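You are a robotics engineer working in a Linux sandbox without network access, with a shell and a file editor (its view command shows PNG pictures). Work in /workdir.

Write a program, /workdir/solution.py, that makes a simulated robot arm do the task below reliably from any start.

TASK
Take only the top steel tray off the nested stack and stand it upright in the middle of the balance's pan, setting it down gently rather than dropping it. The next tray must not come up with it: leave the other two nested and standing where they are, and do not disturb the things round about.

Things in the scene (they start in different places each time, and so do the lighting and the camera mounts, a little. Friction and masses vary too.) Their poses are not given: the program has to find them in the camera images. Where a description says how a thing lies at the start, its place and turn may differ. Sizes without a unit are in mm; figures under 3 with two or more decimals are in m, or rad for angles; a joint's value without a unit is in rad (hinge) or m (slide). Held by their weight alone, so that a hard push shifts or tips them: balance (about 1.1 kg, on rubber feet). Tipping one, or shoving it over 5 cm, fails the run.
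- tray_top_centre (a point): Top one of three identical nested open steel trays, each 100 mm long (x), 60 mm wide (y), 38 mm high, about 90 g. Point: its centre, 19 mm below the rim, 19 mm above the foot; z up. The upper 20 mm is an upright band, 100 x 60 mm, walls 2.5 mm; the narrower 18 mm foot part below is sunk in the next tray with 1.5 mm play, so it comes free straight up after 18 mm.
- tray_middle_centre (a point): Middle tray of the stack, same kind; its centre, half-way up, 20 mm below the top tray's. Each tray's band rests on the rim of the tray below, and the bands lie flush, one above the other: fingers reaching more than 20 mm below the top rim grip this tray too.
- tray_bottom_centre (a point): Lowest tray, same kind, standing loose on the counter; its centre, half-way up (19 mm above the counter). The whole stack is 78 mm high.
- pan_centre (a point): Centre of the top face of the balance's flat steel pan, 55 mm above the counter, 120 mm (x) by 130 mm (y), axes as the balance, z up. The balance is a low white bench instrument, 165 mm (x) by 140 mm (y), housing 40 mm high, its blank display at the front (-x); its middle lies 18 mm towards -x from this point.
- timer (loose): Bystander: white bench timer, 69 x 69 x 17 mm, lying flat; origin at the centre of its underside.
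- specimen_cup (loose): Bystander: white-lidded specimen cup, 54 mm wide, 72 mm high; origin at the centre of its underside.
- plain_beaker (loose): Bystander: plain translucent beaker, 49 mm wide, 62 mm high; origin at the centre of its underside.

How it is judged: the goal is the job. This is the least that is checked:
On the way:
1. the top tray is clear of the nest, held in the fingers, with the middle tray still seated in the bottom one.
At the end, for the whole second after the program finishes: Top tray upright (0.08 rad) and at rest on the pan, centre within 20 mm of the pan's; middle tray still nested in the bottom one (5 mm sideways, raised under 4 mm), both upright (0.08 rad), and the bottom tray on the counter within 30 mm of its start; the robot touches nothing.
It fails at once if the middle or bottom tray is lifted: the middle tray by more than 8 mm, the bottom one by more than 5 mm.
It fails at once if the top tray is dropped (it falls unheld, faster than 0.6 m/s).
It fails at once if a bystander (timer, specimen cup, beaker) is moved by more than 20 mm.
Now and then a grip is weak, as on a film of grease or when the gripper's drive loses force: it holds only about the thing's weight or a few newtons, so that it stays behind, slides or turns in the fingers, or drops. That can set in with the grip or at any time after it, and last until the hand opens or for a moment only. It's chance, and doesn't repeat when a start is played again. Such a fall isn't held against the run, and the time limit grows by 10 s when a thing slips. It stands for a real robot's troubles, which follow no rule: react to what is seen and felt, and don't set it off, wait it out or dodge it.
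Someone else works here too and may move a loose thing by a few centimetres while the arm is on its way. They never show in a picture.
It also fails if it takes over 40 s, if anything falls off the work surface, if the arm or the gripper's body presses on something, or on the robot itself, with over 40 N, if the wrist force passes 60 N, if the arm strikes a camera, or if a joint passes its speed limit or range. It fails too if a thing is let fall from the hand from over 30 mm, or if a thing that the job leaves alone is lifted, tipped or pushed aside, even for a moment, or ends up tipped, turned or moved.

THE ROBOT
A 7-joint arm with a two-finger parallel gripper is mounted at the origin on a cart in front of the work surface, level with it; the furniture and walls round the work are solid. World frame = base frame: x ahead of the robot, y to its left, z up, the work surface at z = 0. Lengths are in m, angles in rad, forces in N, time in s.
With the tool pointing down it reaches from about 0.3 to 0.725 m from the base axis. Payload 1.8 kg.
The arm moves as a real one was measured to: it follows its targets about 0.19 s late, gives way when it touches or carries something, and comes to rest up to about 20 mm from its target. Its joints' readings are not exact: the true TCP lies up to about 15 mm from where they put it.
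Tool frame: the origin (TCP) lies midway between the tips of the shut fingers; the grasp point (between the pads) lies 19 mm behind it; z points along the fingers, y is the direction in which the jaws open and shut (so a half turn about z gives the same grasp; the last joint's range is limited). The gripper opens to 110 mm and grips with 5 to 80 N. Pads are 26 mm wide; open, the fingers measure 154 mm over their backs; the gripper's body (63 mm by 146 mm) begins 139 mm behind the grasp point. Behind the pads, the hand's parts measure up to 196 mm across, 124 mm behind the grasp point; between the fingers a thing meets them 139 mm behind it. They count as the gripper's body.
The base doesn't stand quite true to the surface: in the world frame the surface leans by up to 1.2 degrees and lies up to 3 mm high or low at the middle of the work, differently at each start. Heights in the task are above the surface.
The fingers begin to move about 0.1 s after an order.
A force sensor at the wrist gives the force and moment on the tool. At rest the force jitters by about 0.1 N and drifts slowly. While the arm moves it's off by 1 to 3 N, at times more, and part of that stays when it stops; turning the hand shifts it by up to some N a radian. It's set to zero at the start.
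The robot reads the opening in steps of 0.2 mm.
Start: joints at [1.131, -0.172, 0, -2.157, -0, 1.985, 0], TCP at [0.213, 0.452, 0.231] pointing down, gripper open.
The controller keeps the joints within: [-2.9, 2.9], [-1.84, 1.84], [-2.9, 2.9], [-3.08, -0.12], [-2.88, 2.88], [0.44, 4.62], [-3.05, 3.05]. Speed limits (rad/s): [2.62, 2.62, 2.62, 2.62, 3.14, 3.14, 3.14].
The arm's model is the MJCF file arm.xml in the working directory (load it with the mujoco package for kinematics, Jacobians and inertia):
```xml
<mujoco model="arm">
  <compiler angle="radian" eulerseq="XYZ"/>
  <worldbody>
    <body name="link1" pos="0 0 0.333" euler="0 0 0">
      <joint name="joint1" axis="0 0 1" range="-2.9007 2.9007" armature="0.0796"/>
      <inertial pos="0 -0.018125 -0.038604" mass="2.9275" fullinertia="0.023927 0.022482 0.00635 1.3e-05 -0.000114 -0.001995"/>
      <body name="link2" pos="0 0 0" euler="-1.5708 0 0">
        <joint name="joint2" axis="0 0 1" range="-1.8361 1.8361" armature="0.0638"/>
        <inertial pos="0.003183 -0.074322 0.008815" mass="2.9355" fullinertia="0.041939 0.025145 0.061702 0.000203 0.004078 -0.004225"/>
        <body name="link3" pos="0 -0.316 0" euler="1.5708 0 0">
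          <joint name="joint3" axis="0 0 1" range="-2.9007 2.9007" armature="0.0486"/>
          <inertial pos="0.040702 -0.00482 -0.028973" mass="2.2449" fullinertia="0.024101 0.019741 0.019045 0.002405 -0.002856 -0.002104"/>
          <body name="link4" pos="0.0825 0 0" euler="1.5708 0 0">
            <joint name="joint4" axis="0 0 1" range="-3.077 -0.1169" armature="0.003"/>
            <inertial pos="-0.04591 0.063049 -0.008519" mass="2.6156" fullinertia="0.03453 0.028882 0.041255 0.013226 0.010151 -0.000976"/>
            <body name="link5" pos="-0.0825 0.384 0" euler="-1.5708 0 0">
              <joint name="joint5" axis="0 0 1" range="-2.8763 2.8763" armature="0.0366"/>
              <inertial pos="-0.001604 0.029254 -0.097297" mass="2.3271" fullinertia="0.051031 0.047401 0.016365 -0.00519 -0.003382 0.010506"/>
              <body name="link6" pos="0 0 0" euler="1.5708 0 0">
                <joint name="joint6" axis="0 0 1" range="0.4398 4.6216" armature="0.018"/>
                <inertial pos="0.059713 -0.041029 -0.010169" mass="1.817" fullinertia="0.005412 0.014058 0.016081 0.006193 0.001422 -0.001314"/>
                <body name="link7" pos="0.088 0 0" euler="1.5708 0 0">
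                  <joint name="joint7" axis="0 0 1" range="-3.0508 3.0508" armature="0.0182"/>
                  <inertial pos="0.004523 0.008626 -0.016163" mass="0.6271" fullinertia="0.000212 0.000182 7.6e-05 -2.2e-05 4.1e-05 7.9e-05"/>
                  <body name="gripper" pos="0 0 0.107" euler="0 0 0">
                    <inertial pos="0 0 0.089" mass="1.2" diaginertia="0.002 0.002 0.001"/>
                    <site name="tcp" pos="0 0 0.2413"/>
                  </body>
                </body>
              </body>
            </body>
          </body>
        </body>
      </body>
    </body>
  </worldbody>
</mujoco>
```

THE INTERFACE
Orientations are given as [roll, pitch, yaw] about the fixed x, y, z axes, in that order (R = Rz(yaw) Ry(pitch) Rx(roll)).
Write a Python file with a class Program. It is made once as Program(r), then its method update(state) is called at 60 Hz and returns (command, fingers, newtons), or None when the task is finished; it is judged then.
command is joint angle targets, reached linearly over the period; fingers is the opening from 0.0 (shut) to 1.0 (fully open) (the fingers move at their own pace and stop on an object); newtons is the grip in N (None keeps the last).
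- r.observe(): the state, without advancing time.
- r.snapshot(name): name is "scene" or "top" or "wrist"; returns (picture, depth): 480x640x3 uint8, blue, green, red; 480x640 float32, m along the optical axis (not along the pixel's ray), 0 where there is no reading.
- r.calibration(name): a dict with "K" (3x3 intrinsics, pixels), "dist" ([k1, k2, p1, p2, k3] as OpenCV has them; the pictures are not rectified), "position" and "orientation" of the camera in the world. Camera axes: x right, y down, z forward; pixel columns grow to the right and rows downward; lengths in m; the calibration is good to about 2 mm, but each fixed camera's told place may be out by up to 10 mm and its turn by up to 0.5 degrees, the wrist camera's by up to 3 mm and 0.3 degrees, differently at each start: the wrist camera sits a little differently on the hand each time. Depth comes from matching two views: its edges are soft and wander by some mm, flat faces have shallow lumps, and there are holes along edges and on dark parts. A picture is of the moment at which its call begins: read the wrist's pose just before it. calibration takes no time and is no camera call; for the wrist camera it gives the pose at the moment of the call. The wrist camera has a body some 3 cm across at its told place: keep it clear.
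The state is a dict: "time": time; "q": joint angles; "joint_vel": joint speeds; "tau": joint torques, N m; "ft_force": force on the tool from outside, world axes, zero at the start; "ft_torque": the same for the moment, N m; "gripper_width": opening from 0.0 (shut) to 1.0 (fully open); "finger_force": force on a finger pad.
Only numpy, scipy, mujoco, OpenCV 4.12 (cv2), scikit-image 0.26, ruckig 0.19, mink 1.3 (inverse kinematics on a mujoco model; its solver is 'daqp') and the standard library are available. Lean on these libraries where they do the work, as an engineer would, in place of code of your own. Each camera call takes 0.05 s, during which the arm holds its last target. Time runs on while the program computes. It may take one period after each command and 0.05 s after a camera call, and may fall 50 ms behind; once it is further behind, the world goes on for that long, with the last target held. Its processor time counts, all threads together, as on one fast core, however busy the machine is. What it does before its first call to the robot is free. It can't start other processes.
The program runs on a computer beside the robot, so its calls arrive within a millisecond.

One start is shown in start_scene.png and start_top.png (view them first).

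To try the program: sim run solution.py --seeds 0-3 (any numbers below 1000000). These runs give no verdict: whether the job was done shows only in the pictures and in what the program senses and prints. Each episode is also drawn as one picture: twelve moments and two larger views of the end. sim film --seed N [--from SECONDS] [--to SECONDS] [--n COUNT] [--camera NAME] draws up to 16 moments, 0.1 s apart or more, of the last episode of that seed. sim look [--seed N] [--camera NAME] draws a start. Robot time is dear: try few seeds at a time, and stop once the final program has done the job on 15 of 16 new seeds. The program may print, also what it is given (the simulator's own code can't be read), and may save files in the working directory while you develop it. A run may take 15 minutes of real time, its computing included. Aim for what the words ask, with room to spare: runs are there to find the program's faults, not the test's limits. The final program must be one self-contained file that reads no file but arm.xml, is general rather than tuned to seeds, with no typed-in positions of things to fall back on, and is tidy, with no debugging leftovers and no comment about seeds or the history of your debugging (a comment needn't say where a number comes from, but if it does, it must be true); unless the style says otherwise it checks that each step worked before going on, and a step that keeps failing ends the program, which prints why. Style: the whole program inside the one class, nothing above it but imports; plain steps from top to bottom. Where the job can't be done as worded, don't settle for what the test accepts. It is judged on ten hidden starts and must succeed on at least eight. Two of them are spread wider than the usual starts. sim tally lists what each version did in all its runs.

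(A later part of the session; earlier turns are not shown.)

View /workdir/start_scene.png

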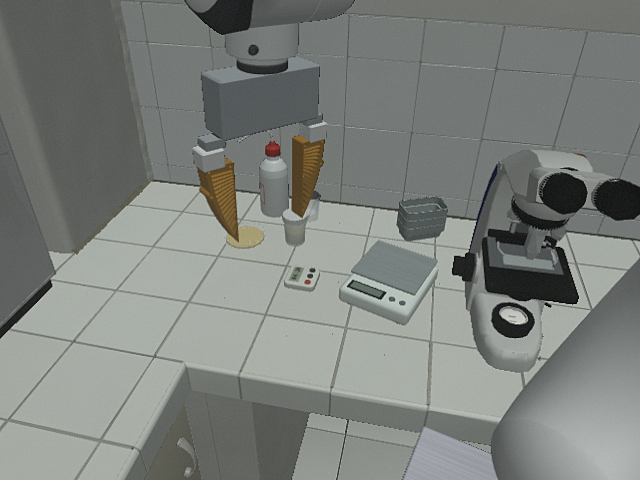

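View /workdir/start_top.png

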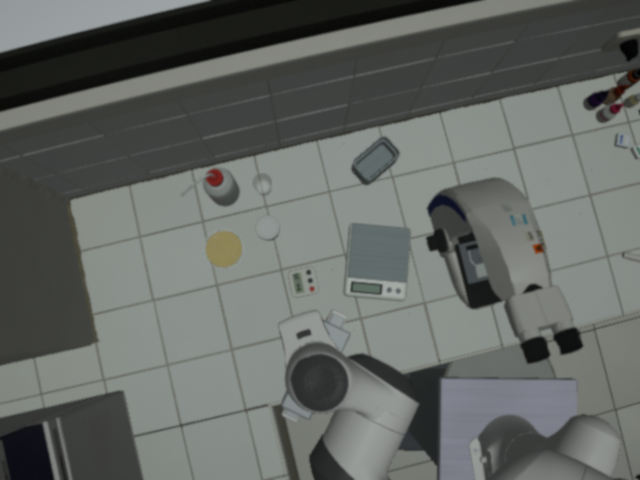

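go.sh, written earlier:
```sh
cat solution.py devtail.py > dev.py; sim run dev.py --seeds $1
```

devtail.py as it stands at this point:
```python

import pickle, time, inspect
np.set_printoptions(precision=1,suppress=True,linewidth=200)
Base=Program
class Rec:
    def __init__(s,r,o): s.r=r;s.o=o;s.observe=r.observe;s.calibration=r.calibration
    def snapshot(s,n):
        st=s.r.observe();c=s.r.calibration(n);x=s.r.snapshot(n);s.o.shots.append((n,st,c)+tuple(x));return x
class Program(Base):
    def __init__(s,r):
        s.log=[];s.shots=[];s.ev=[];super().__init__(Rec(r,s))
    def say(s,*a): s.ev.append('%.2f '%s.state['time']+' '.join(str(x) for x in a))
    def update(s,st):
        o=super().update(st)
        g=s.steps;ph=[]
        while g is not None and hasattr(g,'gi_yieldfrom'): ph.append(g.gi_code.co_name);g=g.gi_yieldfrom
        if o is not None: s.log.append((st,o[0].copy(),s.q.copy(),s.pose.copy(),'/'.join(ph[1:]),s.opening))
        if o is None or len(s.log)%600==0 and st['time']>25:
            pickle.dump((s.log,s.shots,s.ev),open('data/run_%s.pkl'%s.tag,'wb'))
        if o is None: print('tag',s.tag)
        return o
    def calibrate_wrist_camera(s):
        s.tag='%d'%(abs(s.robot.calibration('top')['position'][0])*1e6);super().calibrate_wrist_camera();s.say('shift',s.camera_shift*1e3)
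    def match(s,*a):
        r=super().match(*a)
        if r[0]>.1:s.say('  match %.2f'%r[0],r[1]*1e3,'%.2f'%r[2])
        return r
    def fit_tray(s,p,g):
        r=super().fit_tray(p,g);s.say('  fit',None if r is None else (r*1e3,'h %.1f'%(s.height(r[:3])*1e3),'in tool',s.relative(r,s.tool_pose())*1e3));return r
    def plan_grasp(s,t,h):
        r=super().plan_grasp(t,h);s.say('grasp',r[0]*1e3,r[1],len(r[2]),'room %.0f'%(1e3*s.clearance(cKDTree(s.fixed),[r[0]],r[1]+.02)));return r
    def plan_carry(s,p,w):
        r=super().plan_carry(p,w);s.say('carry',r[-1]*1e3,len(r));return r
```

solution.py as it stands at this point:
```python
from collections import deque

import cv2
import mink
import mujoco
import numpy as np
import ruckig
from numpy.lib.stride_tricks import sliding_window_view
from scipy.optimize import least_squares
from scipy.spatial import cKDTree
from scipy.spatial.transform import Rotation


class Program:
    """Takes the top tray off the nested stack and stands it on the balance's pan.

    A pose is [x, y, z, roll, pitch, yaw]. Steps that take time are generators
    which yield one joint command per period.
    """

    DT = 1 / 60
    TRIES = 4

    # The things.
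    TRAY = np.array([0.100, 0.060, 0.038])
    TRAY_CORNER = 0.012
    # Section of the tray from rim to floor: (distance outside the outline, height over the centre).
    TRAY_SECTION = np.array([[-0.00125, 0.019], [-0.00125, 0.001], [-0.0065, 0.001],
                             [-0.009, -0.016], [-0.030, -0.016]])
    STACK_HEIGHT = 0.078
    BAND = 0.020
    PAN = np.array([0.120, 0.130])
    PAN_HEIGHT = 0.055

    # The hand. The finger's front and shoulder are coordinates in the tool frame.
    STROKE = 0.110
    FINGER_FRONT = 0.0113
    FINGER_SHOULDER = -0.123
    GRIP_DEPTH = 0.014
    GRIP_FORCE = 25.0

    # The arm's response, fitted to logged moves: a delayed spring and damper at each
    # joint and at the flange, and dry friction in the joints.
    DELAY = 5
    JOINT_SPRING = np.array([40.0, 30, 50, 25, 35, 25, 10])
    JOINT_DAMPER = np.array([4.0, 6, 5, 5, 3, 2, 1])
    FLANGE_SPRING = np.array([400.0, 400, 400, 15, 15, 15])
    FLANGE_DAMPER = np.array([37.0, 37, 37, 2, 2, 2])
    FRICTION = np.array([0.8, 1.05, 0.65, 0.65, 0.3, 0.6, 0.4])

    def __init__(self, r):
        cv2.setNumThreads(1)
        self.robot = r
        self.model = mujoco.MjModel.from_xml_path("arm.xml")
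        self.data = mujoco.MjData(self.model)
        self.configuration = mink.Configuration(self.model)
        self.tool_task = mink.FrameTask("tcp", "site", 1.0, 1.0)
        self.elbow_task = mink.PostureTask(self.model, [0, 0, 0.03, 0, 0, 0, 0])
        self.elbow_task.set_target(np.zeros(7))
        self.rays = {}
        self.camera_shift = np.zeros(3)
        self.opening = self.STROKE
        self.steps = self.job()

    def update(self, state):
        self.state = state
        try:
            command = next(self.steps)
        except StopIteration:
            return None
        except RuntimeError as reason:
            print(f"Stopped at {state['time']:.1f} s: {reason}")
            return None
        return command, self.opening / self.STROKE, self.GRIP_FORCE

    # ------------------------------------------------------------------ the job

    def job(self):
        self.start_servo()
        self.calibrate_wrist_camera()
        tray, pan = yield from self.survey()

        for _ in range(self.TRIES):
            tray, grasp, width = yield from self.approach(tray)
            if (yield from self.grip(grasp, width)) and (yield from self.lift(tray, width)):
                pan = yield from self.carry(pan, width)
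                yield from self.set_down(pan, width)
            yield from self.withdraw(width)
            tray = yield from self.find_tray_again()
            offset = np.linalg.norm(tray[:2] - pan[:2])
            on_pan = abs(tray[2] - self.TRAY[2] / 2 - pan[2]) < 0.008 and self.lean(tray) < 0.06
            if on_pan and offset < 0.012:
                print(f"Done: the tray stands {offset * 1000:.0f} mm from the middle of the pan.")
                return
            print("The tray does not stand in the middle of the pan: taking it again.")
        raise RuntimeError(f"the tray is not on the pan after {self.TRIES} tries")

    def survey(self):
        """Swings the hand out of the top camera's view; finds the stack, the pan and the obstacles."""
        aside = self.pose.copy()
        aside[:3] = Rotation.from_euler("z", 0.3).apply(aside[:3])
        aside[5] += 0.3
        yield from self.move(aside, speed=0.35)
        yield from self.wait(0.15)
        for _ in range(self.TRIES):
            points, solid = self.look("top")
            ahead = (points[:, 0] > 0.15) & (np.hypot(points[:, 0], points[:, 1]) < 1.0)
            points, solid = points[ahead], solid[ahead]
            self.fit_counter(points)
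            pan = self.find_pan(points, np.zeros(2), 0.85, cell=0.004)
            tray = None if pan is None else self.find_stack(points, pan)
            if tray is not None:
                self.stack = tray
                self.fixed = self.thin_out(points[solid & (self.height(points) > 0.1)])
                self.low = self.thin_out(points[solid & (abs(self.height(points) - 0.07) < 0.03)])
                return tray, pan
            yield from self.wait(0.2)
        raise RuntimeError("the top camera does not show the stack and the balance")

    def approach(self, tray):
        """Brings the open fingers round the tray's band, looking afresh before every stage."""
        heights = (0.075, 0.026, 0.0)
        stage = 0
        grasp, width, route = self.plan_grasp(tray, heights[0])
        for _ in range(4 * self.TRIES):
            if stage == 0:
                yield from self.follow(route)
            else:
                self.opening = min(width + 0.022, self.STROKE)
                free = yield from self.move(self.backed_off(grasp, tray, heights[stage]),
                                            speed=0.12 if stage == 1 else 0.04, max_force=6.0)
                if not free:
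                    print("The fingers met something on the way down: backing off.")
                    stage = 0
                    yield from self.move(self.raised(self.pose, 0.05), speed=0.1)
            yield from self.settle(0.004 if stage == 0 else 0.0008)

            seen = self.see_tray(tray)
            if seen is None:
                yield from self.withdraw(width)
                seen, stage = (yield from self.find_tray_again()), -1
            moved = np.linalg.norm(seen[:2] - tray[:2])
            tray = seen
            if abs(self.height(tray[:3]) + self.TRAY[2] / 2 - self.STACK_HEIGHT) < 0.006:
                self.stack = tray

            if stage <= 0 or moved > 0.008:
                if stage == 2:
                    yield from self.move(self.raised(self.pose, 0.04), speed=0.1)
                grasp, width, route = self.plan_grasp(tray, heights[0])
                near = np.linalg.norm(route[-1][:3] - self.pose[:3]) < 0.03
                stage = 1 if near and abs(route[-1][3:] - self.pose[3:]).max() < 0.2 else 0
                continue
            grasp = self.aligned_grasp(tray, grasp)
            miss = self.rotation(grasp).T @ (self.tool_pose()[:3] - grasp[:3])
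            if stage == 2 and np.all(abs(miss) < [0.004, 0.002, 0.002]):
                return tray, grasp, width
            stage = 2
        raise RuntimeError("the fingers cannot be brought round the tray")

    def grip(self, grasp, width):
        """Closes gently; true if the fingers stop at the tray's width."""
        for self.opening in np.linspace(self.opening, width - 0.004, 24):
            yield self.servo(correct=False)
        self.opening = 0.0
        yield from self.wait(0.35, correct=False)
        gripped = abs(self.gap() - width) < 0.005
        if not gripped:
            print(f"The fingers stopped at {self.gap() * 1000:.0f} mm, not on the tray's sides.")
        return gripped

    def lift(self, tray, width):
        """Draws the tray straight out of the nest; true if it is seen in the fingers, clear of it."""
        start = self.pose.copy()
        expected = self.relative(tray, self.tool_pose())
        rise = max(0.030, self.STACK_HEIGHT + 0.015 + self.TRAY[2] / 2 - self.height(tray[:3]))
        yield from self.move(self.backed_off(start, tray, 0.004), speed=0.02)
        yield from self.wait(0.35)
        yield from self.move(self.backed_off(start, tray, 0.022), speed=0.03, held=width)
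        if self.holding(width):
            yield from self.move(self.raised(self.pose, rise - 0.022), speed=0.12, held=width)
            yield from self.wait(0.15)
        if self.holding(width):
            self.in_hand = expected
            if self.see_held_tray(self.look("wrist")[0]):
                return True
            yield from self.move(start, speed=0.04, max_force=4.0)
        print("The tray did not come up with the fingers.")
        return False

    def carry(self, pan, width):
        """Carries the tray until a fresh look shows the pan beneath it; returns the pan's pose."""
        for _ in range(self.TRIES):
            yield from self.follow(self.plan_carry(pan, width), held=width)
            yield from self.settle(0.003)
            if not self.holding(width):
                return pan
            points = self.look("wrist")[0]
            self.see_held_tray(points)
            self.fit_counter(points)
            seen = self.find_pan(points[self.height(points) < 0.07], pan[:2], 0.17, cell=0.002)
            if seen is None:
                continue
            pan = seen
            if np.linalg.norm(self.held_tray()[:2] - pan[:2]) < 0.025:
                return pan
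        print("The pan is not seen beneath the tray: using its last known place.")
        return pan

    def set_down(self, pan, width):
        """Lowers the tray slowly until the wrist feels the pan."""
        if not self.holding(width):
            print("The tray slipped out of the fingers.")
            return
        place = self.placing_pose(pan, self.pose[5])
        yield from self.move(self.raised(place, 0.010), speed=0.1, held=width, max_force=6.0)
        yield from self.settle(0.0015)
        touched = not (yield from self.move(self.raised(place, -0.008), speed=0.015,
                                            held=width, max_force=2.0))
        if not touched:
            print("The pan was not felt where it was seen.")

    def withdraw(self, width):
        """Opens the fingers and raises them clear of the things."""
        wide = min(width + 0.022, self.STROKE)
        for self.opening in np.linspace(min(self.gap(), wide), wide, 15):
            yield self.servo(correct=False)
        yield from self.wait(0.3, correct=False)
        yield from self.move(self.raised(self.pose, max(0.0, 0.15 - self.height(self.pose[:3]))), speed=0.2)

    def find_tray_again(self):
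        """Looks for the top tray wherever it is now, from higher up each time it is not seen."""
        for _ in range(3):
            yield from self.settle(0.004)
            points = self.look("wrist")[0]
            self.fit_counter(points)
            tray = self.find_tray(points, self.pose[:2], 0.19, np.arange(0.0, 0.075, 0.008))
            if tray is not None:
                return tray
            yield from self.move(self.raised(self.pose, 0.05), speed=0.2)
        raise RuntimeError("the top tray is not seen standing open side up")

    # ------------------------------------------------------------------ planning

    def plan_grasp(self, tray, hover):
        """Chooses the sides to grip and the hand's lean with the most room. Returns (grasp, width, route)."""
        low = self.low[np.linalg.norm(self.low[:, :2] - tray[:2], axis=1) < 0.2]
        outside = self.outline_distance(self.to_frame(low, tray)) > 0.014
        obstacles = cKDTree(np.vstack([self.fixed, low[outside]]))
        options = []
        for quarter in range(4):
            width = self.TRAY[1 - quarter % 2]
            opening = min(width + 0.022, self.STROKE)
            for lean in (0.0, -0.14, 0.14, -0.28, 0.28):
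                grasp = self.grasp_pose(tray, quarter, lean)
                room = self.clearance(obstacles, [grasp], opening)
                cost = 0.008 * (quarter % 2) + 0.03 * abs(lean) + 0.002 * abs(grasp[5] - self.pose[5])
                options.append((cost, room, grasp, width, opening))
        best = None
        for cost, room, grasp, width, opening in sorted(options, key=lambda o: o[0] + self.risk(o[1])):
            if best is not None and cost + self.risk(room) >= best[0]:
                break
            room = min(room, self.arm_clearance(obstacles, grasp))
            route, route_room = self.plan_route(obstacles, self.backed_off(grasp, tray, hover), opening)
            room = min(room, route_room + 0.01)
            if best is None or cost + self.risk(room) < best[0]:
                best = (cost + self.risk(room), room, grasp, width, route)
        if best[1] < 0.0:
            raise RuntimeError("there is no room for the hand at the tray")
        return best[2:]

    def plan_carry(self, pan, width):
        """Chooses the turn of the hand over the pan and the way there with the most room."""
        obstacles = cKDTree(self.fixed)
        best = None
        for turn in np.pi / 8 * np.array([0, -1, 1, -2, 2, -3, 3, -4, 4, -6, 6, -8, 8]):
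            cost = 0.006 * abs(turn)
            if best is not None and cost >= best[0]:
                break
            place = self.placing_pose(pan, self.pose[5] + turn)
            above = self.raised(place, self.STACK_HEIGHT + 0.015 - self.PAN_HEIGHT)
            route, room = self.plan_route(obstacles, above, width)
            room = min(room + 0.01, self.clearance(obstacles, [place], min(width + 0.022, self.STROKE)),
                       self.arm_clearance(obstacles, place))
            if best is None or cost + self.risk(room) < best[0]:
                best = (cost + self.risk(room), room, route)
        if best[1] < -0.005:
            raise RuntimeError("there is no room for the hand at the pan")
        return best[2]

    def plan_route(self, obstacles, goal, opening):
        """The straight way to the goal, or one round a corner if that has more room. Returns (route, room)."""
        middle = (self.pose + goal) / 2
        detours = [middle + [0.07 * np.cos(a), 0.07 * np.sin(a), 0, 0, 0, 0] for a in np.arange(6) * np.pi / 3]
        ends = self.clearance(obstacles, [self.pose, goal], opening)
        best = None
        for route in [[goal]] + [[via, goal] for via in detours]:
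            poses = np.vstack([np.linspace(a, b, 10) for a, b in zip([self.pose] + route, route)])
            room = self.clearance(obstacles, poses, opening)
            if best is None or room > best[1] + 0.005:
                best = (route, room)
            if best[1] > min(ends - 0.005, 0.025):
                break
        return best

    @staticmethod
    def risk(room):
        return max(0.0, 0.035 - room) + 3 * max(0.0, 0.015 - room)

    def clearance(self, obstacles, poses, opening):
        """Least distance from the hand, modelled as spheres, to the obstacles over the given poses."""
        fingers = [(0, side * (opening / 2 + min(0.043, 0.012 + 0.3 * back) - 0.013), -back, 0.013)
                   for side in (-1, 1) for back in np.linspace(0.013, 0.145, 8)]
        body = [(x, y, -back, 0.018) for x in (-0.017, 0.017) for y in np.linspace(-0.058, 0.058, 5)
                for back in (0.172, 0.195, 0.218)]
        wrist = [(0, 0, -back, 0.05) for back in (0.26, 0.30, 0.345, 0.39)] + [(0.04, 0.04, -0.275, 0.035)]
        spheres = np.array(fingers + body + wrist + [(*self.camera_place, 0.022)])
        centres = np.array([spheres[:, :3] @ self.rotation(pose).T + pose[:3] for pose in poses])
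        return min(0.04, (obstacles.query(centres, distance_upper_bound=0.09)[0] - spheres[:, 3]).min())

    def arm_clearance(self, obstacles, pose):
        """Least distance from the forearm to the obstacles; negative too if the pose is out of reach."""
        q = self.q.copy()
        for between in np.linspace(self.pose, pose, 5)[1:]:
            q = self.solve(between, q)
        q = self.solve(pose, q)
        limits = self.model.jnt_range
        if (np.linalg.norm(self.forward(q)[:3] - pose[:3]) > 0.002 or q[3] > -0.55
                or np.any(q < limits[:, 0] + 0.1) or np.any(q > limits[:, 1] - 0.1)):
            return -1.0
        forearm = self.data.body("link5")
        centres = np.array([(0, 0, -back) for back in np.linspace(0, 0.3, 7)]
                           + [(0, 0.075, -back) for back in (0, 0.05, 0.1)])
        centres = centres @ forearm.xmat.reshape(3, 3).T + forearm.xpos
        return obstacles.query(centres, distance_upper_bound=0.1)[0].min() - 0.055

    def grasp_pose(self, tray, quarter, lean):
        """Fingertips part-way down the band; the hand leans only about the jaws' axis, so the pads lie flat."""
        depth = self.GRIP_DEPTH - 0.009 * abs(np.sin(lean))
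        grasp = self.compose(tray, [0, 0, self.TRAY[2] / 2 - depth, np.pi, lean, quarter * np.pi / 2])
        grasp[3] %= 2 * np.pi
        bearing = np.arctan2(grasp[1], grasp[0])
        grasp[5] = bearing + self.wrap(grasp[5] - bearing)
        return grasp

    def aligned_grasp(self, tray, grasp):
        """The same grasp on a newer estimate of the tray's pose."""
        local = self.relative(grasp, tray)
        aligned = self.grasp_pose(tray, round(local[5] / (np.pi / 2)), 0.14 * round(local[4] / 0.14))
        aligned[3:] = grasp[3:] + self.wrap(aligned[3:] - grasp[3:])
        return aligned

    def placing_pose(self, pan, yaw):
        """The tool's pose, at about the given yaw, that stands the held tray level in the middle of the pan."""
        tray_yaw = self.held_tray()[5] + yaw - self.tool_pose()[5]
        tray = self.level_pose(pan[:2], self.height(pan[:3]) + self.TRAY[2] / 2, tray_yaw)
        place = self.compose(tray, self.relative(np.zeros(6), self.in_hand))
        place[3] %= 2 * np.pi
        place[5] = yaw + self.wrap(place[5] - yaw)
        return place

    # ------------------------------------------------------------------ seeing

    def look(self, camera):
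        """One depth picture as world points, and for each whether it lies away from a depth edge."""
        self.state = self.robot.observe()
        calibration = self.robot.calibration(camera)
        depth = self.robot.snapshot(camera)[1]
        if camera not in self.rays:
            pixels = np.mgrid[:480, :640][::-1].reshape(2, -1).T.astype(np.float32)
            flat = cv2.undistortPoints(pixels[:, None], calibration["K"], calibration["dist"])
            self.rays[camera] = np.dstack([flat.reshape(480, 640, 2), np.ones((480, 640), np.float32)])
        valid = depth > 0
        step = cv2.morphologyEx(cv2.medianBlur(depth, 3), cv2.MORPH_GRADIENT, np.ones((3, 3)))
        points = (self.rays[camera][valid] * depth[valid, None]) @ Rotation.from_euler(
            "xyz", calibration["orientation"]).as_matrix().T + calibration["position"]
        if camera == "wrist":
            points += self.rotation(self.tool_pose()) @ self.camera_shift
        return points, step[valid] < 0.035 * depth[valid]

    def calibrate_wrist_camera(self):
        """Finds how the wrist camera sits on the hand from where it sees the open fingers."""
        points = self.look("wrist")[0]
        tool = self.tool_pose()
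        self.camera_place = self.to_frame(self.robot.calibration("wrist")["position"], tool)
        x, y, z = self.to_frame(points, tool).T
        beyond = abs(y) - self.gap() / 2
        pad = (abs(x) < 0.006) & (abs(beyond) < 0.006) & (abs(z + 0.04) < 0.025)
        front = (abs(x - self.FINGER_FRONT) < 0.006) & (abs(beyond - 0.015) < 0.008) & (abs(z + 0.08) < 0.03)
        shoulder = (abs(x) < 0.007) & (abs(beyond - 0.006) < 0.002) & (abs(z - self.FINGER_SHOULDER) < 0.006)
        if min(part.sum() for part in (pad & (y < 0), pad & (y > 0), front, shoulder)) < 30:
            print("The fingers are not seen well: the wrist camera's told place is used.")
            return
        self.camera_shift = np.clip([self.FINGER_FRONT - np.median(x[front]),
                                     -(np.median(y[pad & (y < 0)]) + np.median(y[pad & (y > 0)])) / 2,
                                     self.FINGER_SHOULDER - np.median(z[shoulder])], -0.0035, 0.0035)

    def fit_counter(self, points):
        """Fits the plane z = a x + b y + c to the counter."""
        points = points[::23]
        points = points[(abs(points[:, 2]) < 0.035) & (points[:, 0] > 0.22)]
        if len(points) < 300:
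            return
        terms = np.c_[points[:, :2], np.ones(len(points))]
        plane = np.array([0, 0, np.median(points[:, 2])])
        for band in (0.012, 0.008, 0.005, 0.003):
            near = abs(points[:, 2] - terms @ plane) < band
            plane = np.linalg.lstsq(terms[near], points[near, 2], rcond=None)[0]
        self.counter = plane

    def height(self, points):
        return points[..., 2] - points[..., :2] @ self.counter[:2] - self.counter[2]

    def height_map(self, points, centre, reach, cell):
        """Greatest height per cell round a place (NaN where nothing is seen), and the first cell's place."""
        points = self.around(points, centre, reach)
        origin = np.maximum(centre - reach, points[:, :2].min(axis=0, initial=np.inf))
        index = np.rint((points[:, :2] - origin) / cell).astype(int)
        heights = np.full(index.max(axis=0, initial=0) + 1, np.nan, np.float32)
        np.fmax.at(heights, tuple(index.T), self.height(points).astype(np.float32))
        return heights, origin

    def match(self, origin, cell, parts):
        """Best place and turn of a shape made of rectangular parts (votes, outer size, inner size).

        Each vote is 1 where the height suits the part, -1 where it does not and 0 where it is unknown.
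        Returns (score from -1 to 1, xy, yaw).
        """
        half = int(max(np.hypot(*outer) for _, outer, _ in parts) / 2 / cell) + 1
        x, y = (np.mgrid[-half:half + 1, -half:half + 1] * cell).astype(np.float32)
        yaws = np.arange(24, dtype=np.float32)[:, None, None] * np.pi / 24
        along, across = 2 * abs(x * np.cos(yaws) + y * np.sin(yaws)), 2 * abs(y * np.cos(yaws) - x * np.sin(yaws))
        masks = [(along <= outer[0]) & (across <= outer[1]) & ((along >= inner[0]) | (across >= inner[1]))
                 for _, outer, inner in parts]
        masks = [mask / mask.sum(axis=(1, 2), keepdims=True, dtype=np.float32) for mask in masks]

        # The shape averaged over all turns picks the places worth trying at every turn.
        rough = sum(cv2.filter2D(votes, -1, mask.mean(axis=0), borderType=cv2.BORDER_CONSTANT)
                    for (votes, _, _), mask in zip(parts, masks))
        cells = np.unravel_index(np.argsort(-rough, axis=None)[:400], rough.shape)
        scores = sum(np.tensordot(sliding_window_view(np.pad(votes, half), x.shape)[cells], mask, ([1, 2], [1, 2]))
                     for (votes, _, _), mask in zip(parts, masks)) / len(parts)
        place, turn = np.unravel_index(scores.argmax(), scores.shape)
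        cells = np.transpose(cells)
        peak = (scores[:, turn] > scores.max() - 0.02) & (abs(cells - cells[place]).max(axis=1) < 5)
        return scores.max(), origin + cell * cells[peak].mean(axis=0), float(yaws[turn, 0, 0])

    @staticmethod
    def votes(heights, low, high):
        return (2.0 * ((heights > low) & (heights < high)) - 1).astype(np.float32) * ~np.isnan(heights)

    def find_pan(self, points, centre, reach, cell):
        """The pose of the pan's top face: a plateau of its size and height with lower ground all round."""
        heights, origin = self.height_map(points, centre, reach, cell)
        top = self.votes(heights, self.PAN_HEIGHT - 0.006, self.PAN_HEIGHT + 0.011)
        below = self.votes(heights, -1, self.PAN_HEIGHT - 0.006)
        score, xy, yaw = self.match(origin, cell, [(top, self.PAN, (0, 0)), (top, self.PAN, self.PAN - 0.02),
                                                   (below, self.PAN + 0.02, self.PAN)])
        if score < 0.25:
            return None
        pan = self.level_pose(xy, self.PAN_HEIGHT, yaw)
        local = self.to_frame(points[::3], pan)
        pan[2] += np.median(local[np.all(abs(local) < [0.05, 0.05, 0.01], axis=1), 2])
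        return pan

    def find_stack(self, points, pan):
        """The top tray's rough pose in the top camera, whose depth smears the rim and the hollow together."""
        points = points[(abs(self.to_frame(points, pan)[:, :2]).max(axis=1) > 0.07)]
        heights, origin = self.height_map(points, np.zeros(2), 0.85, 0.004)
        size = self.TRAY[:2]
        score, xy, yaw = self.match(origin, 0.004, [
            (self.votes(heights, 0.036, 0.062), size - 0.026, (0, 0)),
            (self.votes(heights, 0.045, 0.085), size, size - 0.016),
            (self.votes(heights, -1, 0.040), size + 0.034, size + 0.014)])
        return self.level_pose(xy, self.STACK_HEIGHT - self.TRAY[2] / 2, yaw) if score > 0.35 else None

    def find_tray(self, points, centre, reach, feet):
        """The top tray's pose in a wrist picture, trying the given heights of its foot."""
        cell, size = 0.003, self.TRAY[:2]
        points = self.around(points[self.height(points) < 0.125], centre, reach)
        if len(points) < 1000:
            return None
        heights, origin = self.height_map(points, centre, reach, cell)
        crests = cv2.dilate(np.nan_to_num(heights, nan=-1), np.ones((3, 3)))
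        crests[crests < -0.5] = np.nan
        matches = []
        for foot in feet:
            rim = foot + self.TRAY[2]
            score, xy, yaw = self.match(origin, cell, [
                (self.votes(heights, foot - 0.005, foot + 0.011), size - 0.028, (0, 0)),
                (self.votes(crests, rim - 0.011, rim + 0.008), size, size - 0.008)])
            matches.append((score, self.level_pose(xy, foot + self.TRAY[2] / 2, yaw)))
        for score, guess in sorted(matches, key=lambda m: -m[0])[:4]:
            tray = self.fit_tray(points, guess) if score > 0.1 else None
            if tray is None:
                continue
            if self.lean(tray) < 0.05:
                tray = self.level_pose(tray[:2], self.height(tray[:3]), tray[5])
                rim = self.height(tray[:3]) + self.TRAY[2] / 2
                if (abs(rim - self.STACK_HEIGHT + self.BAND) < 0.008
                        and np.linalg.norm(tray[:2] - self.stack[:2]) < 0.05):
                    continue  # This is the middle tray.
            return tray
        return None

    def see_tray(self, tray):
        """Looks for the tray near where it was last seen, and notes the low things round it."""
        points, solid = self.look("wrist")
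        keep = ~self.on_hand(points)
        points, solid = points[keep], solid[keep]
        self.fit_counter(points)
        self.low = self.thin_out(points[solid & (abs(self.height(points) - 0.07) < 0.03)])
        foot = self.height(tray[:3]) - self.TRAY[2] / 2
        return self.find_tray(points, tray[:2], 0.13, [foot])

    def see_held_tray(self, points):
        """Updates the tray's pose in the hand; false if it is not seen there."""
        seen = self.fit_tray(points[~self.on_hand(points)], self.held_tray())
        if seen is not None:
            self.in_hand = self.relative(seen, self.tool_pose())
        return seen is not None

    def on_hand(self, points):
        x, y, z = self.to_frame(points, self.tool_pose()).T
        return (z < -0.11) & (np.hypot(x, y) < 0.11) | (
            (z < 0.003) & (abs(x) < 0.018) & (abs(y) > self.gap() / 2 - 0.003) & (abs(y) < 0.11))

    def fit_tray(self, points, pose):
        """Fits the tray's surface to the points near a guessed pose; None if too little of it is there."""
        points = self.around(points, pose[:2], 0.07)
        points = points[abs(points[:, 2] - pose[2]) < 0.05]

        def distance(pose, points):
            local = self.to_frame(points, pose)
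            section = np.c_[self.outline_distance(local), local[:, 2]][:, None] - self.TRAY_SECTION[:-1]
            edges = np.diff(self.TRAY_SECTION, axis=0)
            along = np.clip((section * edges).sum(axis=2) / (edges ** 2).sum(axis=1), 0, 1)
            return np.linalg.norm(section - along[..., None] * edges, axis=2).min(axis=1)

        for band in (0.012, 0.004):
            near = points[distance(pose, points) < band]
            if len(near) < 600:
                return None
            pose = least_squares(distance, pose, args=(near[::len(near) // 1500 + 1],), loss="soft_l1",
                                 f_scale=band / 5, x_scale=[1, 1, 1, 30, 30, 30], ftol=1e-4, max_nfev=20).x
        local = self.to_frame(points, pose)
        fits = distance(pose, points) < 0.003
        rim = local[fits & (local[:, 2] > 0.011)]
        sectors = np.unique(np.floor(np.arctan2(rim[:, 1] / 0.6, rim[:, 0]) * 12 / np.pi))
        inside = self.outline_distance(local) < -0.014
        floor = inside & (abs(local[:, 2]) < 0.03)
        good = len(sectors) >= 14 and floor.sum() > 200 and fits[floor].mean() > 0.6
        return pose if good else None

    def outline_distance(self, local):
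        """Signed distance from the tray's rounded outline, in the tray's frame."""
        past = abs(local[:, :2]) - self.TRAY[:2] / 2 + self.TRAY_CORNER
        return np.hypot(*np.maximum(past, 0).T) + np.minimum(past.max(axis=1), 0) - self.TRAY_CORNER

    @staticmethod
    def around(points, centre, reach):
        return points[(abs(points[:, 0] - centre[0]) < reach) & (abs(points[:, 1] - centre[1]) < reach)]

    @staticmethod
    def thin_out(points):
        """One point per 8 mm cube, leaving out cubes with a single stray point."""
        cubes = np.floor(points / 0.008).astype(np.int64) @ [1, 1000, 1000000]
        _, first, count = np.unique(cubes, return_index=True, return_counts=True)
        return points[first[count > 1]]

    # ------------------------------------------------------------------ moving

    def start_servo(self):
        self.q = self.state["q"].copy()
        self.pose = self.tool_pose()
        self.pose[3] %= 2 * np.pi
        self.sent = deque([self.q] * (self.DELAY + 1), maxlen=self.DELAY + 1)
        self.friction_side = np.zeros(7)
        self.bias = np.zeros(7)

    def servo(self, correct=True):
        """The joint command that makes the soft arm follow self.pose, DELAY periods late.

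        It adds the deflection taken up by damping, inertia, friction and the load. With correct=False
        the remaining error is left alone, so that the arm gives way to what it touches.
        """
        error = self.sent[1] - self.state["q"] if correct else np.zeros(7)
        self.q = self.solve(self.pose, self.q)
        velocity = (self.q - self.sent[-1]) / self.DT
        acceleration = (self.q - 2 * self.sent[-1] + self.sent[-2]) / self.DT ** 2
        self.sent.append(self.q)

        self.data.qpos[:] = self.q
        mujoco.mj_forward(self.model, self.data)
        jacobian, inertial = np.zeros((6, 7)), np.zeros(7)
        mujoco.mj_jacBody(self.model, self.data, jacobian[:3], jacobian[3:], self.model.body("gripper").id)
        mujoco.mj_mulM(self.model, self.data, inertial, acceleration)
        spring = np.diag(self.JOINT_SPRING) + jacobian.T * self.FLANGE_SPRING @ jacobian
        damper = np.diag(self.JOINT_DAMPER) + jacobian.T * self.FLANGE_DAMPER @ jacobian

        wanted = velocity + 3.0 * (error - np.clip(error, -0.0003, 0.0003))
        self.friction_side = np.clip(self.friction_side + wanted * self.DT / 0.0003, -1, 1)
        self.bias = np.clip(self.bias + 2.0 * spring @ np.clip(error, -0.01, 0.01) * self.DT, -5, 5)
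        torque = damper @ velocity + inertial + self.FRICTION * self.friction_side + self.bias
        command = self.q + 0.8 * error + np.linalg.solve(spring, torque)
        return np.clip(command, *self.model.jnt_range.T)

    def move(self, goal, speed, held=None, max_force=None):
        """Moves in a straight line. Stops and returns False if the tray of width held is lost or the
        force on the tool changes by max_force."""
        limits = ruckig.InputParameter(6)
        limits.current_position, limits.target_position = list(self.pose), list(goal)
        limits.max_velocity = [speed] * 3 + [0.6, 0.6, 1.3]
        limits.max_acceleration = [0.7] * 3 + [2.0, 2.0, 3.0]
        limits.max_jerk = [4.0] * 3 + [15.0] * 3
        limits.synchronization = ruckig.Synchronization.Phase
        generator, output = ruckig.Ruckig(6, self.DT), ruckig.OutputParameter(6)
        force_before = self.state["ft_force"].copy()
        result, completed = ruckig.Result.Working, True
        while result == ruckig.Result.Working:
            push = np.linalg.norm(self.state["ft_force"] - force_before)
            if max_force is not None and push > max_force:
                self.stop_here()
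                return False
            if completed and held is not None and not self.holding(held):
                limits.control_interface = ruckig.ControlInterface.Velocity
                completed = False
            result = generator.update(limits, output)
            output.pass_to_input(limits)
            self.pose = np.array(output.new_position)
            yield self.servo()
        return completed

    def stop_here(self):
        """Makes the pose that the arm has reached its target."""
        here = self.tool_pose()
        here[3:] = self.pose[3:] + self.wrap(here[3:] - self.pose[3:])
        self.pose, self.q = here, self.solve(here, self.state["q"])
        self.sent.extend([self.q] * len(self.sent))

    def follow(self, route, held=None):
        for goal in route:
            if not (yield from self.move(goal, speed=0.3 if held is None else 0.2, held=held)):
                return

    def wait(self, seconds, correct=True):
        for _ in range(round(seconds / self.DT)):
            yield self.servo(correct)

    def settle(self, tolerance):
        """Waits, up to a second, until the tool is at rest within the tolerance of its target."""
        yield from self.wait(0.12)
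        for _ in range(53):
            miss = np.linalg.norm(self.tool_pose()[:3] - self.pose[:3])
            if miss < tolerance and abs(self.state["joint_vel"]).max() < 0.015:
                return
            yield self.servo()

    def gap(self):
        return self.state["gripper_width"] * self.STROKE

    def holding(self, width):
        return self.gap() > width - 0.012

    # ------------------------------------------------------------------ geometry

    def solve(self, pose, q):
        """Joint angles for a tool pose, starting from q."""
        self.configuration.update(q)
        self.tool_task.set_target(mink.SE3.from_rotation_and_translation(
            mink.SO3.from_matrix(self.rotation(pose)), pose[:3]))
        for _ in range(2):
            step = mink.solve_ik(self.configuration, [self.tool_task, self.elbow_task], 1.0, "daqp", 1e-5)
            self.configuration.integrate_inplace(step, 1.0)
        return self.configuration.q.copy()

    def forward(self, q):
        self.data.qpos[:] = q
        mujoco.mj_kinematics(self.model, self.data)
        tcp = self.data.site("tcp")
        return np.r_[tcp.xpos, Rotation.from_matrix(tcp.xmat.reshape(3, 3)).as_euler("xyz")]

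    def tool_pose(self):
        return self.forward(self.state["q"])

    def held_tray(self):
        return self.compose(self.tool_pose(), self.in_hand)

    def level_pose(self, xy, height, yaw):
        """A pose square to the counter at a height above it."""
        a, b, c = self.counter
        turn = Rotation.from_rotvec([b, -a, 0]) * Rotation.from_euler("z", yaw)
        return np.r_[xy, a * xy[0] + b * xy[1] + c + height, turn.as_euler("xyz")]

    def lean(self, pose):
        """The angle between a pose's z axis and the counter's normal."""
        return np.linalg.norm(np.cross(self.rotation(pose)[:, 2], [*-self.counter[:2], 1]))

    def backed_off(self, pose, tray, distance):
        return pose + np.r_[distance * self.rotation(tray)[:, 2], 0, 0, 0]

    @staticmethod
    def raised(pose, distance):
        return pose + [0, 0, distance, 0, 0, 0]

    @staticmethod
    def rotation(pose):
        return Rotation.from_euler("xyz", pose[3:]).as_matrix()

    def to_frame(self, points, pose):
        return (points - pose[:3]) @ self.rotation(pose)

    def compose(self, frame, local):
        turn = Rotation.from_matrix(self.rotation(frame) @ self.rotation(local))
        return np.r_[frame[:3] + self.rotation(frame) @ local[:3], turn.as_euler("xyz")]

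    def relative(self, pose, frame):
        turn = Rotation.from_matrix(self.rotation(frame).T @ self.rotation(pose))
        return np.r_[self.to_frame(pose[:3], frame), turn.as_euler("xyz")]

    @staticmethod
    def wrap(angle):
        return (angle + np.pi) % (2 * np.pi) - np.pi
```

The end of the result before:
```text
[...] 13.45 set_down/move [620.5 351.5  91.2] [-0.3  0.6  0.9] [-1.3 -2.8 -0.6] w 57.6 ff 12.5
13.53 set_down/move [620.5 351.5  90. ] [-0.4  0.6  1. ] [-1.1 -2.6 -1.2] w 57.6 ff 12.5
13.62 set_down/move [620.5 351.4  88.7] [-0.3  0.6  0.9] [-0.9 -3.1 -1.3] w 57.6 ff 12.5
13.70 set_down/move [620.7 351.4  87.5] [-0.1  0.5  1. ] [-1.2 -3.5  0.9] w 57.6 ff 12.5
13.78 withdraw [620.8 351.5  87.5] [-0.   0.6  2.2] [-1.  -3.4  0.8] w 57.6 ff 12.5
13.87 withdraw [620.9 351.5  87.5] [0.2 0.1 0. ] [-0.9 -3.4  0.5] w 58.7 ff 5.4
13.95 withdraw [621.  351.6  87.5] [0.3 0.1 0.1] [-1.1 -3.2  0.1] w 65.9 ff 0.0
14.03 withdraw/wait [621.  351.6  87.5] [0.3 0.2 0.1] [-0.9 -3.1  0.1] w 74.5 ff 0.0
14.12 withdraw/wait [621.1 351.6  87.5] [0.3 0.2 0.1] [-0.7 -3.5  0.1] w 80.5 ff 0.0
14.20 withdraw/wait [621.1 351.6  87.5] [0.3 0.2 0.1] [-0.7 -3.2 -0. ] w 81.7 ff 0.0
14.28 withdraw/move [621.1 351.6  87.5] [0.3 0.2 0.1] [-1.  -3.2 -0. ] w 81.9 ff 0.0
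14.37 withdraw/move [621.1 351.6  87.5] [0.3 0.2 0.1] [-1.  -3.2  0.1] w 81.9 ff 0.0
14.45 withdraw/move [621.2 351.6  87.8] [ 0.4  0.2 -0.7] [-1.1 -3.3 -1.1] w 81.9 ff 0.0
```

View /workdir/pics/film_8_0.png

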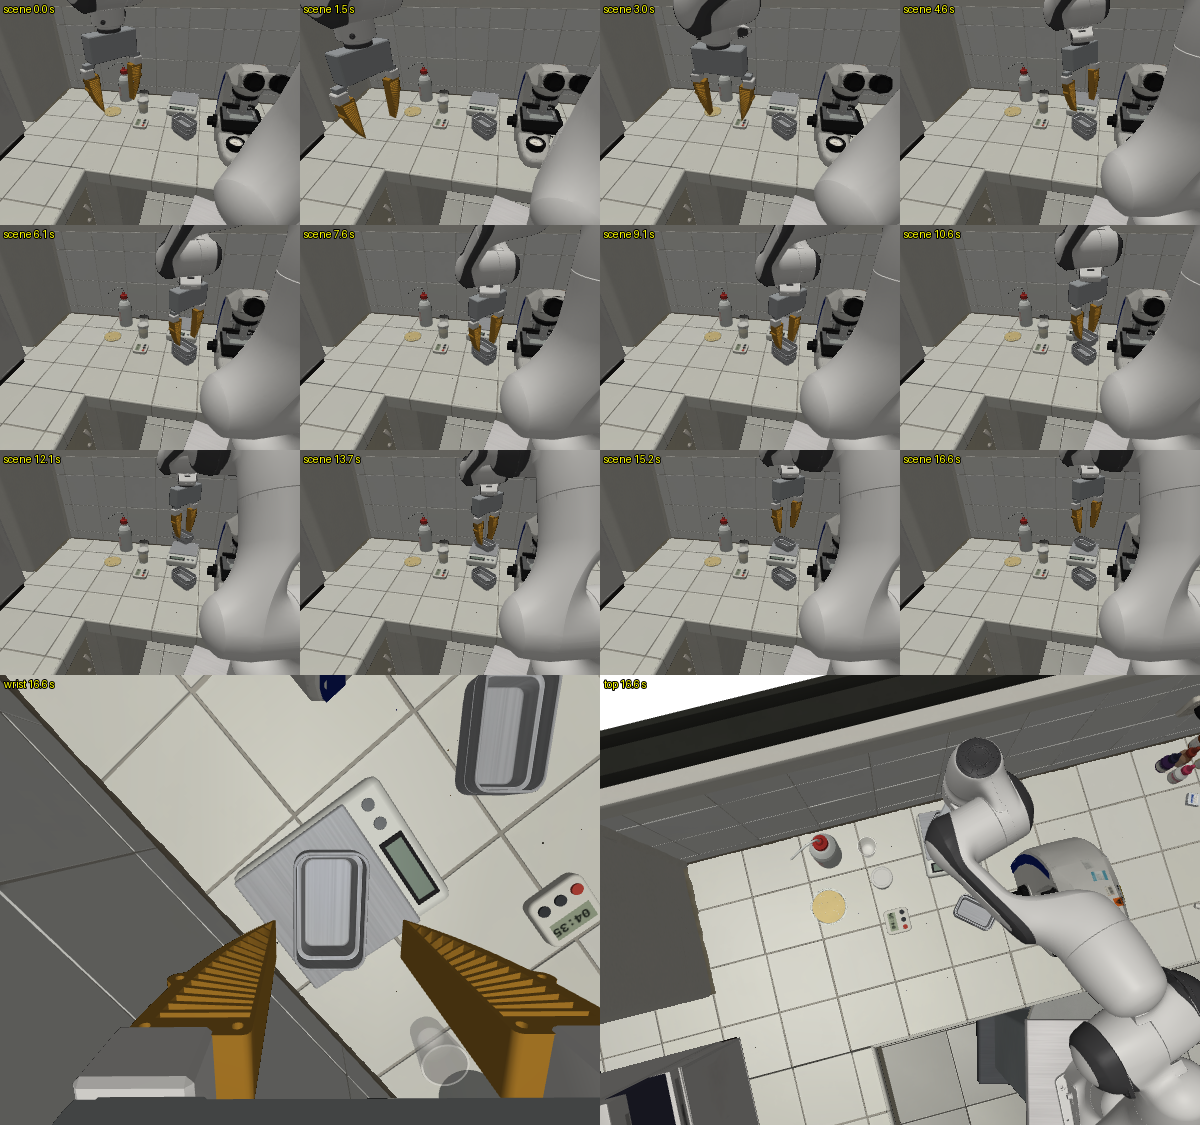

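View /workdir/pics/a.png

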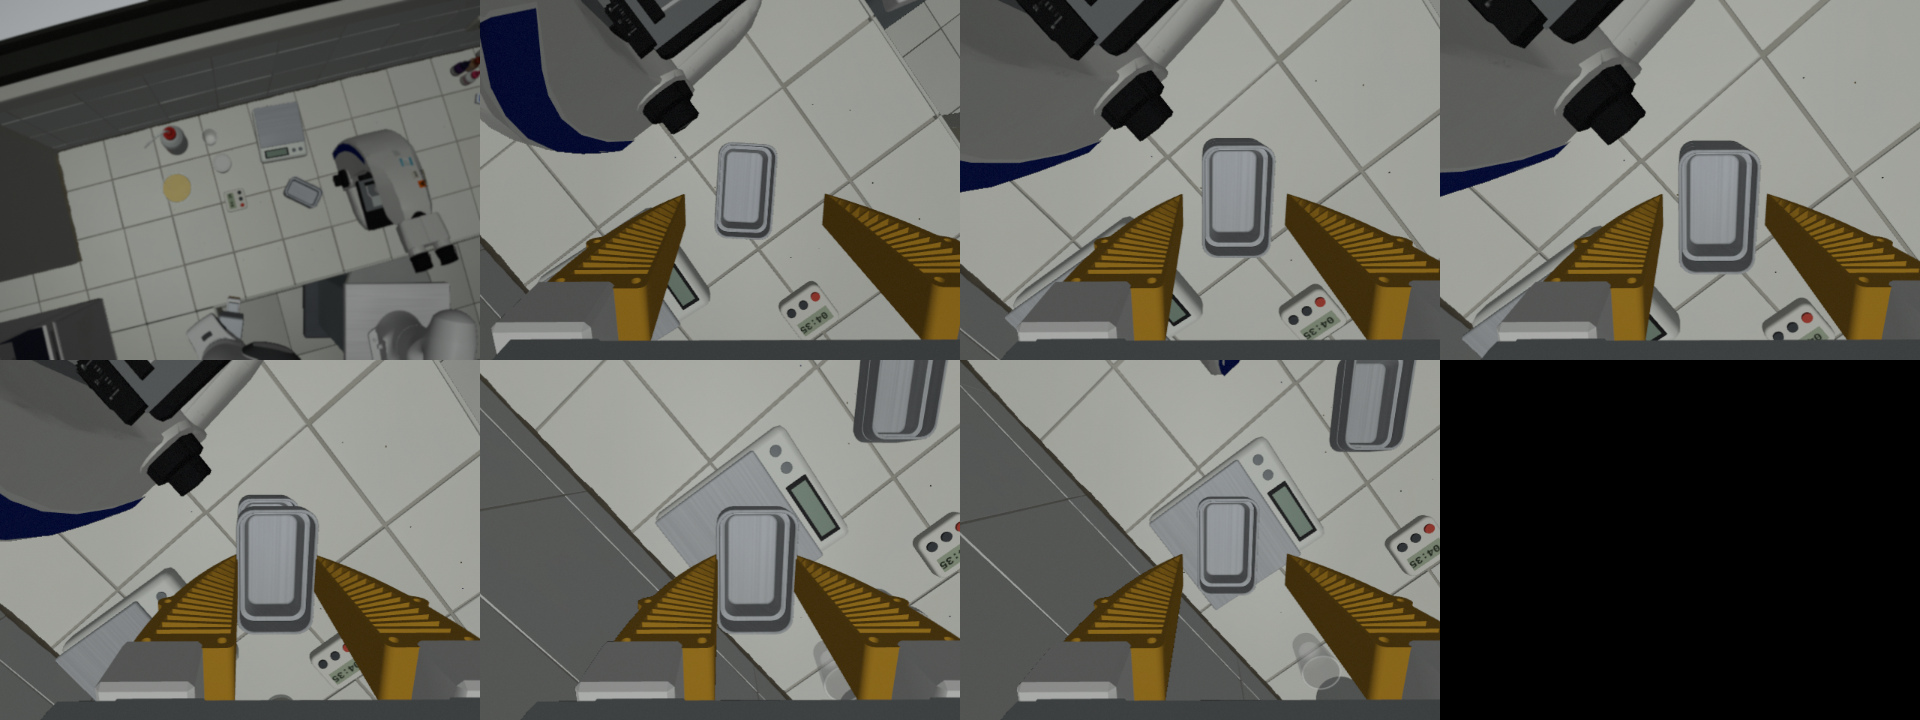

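```bash
cd /workdir; python3 - <<'E'
s=open('solution.py').read()
def rep(a,b):
    global s
    assert s.count(a)==1,(a,s.count(a)); s=s.replace(a,b)
def between(a,b,new):
    global s
    i=s.index(a);j=s.index(b,i);s=s[:i]+new+s[j:]
rep('''            ahead = (points[:, 0] > 0.15) & (np.hypot(points[:, 0], points[:, 1]) < 1.0)
''','''            ahead = (points[:, 0] > 0.17) & (np.hypot(points[:, 0], points[:, 1]) < 1.0)
            ahead &= np.hypot(*(points[:, :2] - aside[:2]).T) > 0.16
''')
rep('''                self.low = self.thin_out(points[solid & (abs(self.height(points) - 0.07) < 0.03)])
                return''','''                self.note_low_things(points[solid])
                return''')
rep('''        self.low = self.thin_out(points[solid & (abs(self.height(points) - 0.07) < 0.03)])
''','''        self.note_low_things(points[solid])
''')
rep('''    def see_held_tray''','''    def note_low_things(self, points):
        heights = self.height(points)
        self.low = self.thin_out(points[(heights > 0.025) & (heights < 0.1)])

    def see_pan(self, points, pan):
        """Looks for the pan near where it was last seen, leaving out whatever is above it."""
        self.fit_counter(points)
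        return self.find_pan(points[self.height(points) < self.PAN_HEIGHT + 0.012], pan[:2], 0.17, cell=0.002)

    def see_held_tray''')
between("    def job(self)","    def survey",'''    def job(self):
        self.start_servo()
        self.calibrate_wrist_camera()
        tray, pan = yield from self.survey()

        for _ in range(self.TRIES):
            tray, width = yield from self.approach(tray)
            if (yield from self.grip(width)) and (yield from self.lift(tray, width)):
                pan = yield from self.carry(pan, width)
                yield from self.set_down(pan, width)
            yield from self.withdraw(width)
            tray = yield from self.find_tray_again()
            if self.stands_on_pan(tray, pan):
                return
            print("The tray does not stand in the middle of the pan: taking it again.")
        raise RuntimeError(f"the tray is not on the pan after {self.TRIES} tries")

''')
rep("return tray, grasp, width","return tray, width")
rep("def grip(self, grasp, width)","def grip(self, width)")
between("    def lift(self","    def withdraw",'''    def lift(self, tray, width):
        """Draws the tray straight out of the nest; true if it is alone in the fingers, clear of the nest."""
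        start = self.pose.copy()
        self.in_hand = self.relative(tray, self.tool_pose())

        # The first few millimetres tell by weight whether the next tray is coming too.
        unloaded = self.force(12)
        yield from self.move(self.backed_off(start, tray, 0.004), speed=0.02)
        yield from self.wait(0.35)
        weight = (unloaded - self.force(12))[2]
        if weight > 1.9 * self.TRAY_WEIGHT:
            print(f"The load is {weight:.1f} N, more than one tray: gripping higher up.")
            self.grip_depth -= 0.002
            yield from self.move(start, speed=0.02, max_force=5.0)
            return False

        clear = self.backed_off(start, tray, self.BAND + 0.002)
        rise = self.CARRY_HEIGHT + self.TRAY[2] / 2 - self.height(tray[:3]) - self.BAND
        if ((yield from self.move(clear, speed=0.03, held=width))
                and (yield from self.move(self.raised(clear, max(rise, 0.01)), speed=0.12, held=width))):
            yield from self.wait(0.15)
            if self.see_held_tray(self.look("wrist")[0]):
                return True
        if self.holding(width):
            print("The tray is not seen square in the fingers: putting it back.")
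            yield from self.move(start, speed=0.04, held=width, max_force=4.0)
        else:
            print("The tray did not come up with the fingers.")
        return False

    def carry(self, pan, width):
        """Carries the tray until a fresh look shows the pan beneath it; returns the pan's pose."""
        extra_height = 0.0
        for _ in range(self.TRIES):
            yield from self.follow(self.plan_carry(pan, width, extra_height), held=width)
            yield from self.settle(0.003)
            if not self.holding(width):
                return pan
            points = self.look("wrist")[0]
            self.see_held_tray(points)
            seen = self.see_pan(points, pan)
            if seen is None:
                extra_height += 0.03
                continue
            pan = seen
            step = self.placing_pose(pan, self.pose[5]) - self.pose
            if np.linalg.norm(step[:2]) < 0.025 and abs(step[3:]).max() < 0.1:
                return pan
        raise RuntimeError("the pan is not seen beneath the tray")

    def set_down(self, pan, width):
        """Lowers the tray slowly until the pan is felt to bear it."""
        if self.holding(width):
            place = self.placing_pose(pan, self.pose[5])
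            yield from self.move(self.raised(place, 0.010), speed=0.1, held=width, max_force=6.0)
            yield from self.settle(0.0015)
            hanging = self.force(6)
            for _ in range(self.TRIES):
                yield from self.move(self.raised(place, -0.008), speed=0.015, held=width, max_force=2.0)
                yield from self.wait(0.15, correct=False)
                borne = (self.force(6) - hanging)[2] > 0.6 * self.TRAY_WEIGHT
                if borne or self.pose[2] < place[2] or not self.holding(width):
                    break
        if not self.holding(width):
            print("The tray slipped out of the fingers.")

''')
rep('''    # ------------------------------------------------------------------ planning''','''    def stands_on_pan(self, tray, pan):
        if abs(self.height(tray[:3]) - self.TRAY[2] / 2 - self.PAN_HEIGHT) > 0.008 or self.lean(tray) > 0.06:
            return False
        points = self.look("wrist")[0]
        seen = self.see_pan(points[self.outline_distance(self.to_frame(points, tray)) > 0], pan)
        offset = np.linalg.norm(tray[:2] - (pan if seen is None else seen)[:2])
        print(f"The tray stands upright {offset * 1000:.0f} mm from the middle of the pan.")
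        return offset < 0.012

    # ------------------------------------------------------------------ planning''')
rep("def plan_carry(self, pan, width)","def plan_carry(self, pan, width, extra_height)")
rep("self.STACK_HEIGHT + 0.015 - self.PAN_HEIGHT)","self.CARRY_HEIGHT + extra_height - self.PAN_HEIGHT)")
rep("    GRIP_DEPTH = 0.014\n","    CARRY_HEIGHT = 0.093  # Of the tray's foot: over the stack, the cup and the beaker.\n")
rep("depth = self.GRIP_DEPTH","depth = self.grip_depth")
rep("        self.opening = self.STROKE\n","        self.opening = self.STROKE\n        self.grip_depth = 0.014\n        self.forces = deque(maxlen=12)\n")
rep("    TRAY_CORNER = 0.012\n","    TRAY_CORNER = 0.012\n    TRAY_WEIGHT = 0.9\n")
rep("        self.state = state\n","        self.state = state\n        self.forces.append(state[\"ft_force\"])\n")
rep('''force_before = self.state["ft_force"].copy()''','force_before = self.force(6)')
rep('''np.linalg.norm(self.state["ft_force"] - force_before)''','np.linalg.norm(self.force(2) - force_before)')
rep('''    def gap(self)''','''    def force(self, periods):
        """The wrist force averaged over the last periods."""
        return np.mean(list(self.forces)[-periods:], axis=0)

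    def gap(self)''')
between("    def see_held_tray","    def on_hand",'''    def see_held_tray(self, points):
        """Updates the tray's pose in the hand, where it may have turned about the jaws; false if not seen."""
        points = points[~self.on_hand(points)]
        tool = self.tool_pose()
        for turn in (0.0, -0.3, 0.3, -0.6, 0.6):
            guess = self.compose(self.compose(tool, np.array([0, 0, 0, 0, turn, 0])), self.in_hand)
            seen = self.fit_tray(points, guess)
            if seen is not None:
                self.in_hand = self.relative(seen, tool)
                return True
        return False

''')
open('solution.py','w').write(s)
t=open('devtail.py').read().replace("plan_carry(s,p,w)","plan_carry(s,p,w,h)").replace("plan_carry(p,w)","plan_carry(p,w,h)")
open('devtail.py','w').write(t)
E
sh go.sh 1-5; sh go.sh 16; sh go.sh 12; sh go.sh 7
```

```text
seed 1: ran (16.48 s, 0.12 s of it while the program computed)
  peaks (forces smoothed over 0.04 s; joint_speed as a share of its limit): {'wrist_N': 2.21, 'joint_speed': 0.28}
  printed:
    The tray stands upright 3 mm from the middle of the pan.
    tag 333401
seed 2: ran (18.04 s, 0.26 s of it while the program computed)
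  peaks (forces smoothed over 0.04 s; joint_speed as a share of its limit): {'wrist_N': 2.26, 'joint_speed': 0.4}; upsets: ['balance was moved 19 mm at 9.7 s']
  printed:
    The tray stands upright 3 mm from the middle of the pan.
    tag 295587
seed 3: ran (16.07 s, 0.11 s of it while the program computed)
  peaks (forces smoothed over 0.04 s; joint_speed as a share of its limit): {'wrist_N': 2.67, 'joint_speed': 0.3}; upsets: ['balance was moved 25 mm at 2.2 s']
  printed:
    The tray stands upright 1 mm from the middle of the pan.
    tag 287649
seed 4: ran (16.96 s, 0.11 s of it while the program computed)
  peaks (forces smoothed over 0.04 s; joint_speed as a share of its limit): {'wrist_N': 2.3, 'joint_speed': 0.65}
  printed:
    The tray stands upright 1 mm from the middle of the pan.
    tag 329469
seed 5: ran (15.65 s, 0.17 s of it while the program computed)
  peaks (forces smoothed over 0.04 s; joint_speed as a share of its limit): {'wrist_N': 2.33, 'joint_speed': 0.25}
  printed:
    The tray stands upright 1 mm from the middle of the pan.
    tag 288606
seed 1 drawn, picture: /workdir/pics/film_13_1.png
seed 2 drawn, picture: /workdir/pics/film_13_2.png
seed 3 drawn, picture: /workdir/pics/film_13_3.png
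seed 4 drawn, picture: /workdir/pics/film_13_4.png
seed 5 drawn, picture: /workdir/pics/film_13_5.png
5 run
seed 16: ran (17.23 s, 0.15 s of it while the program computed)
  peaks (forces smoothed over 0.04 s; joint_speed as a share of its limit): {'wrist_N': 2.24, 'joint_speed': 0.39}; upsets: ['balance was moved 20 mm at 2.5 s']
  printed:
    The tray stands upright 1 mm from the middle of the pan.
    tag 286985
seed 16 drawn, picture: /workdir/pics/film_14_16.png
1 run
seed 12: ran (15.47 s, 0.15 s of it while the program computed)
  peaks (forces smoothed over 0.04 s; joint_speed as a share of its limit): {'wrist_N': 2.47, 'joint_speed': 0.33}
  printed:
    The tray stands upright 3 mm from the middle of the pan.
    tag 274104
seed 12 drawn, picture: /workdir/pics/film_15_12.png
1 run
seed 7: ran (24.59 s, 0.12 s of it while the program computed)
  peaks (forces smoothed over 0.04 s; joint_speed as a share of its limit): {'wrist_N': 2.86, 'joint_speed': 0.3}
  printed:
    The tray did not come up with the fingers.
    The tray does not stand in the middle of the pan: taking it again.
    The tray stands upright 2 mm from the middle of the pan.
    tag 297663
seed 7 drawn, picture: /workdir/pics/film_16_7.png
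1 run
```

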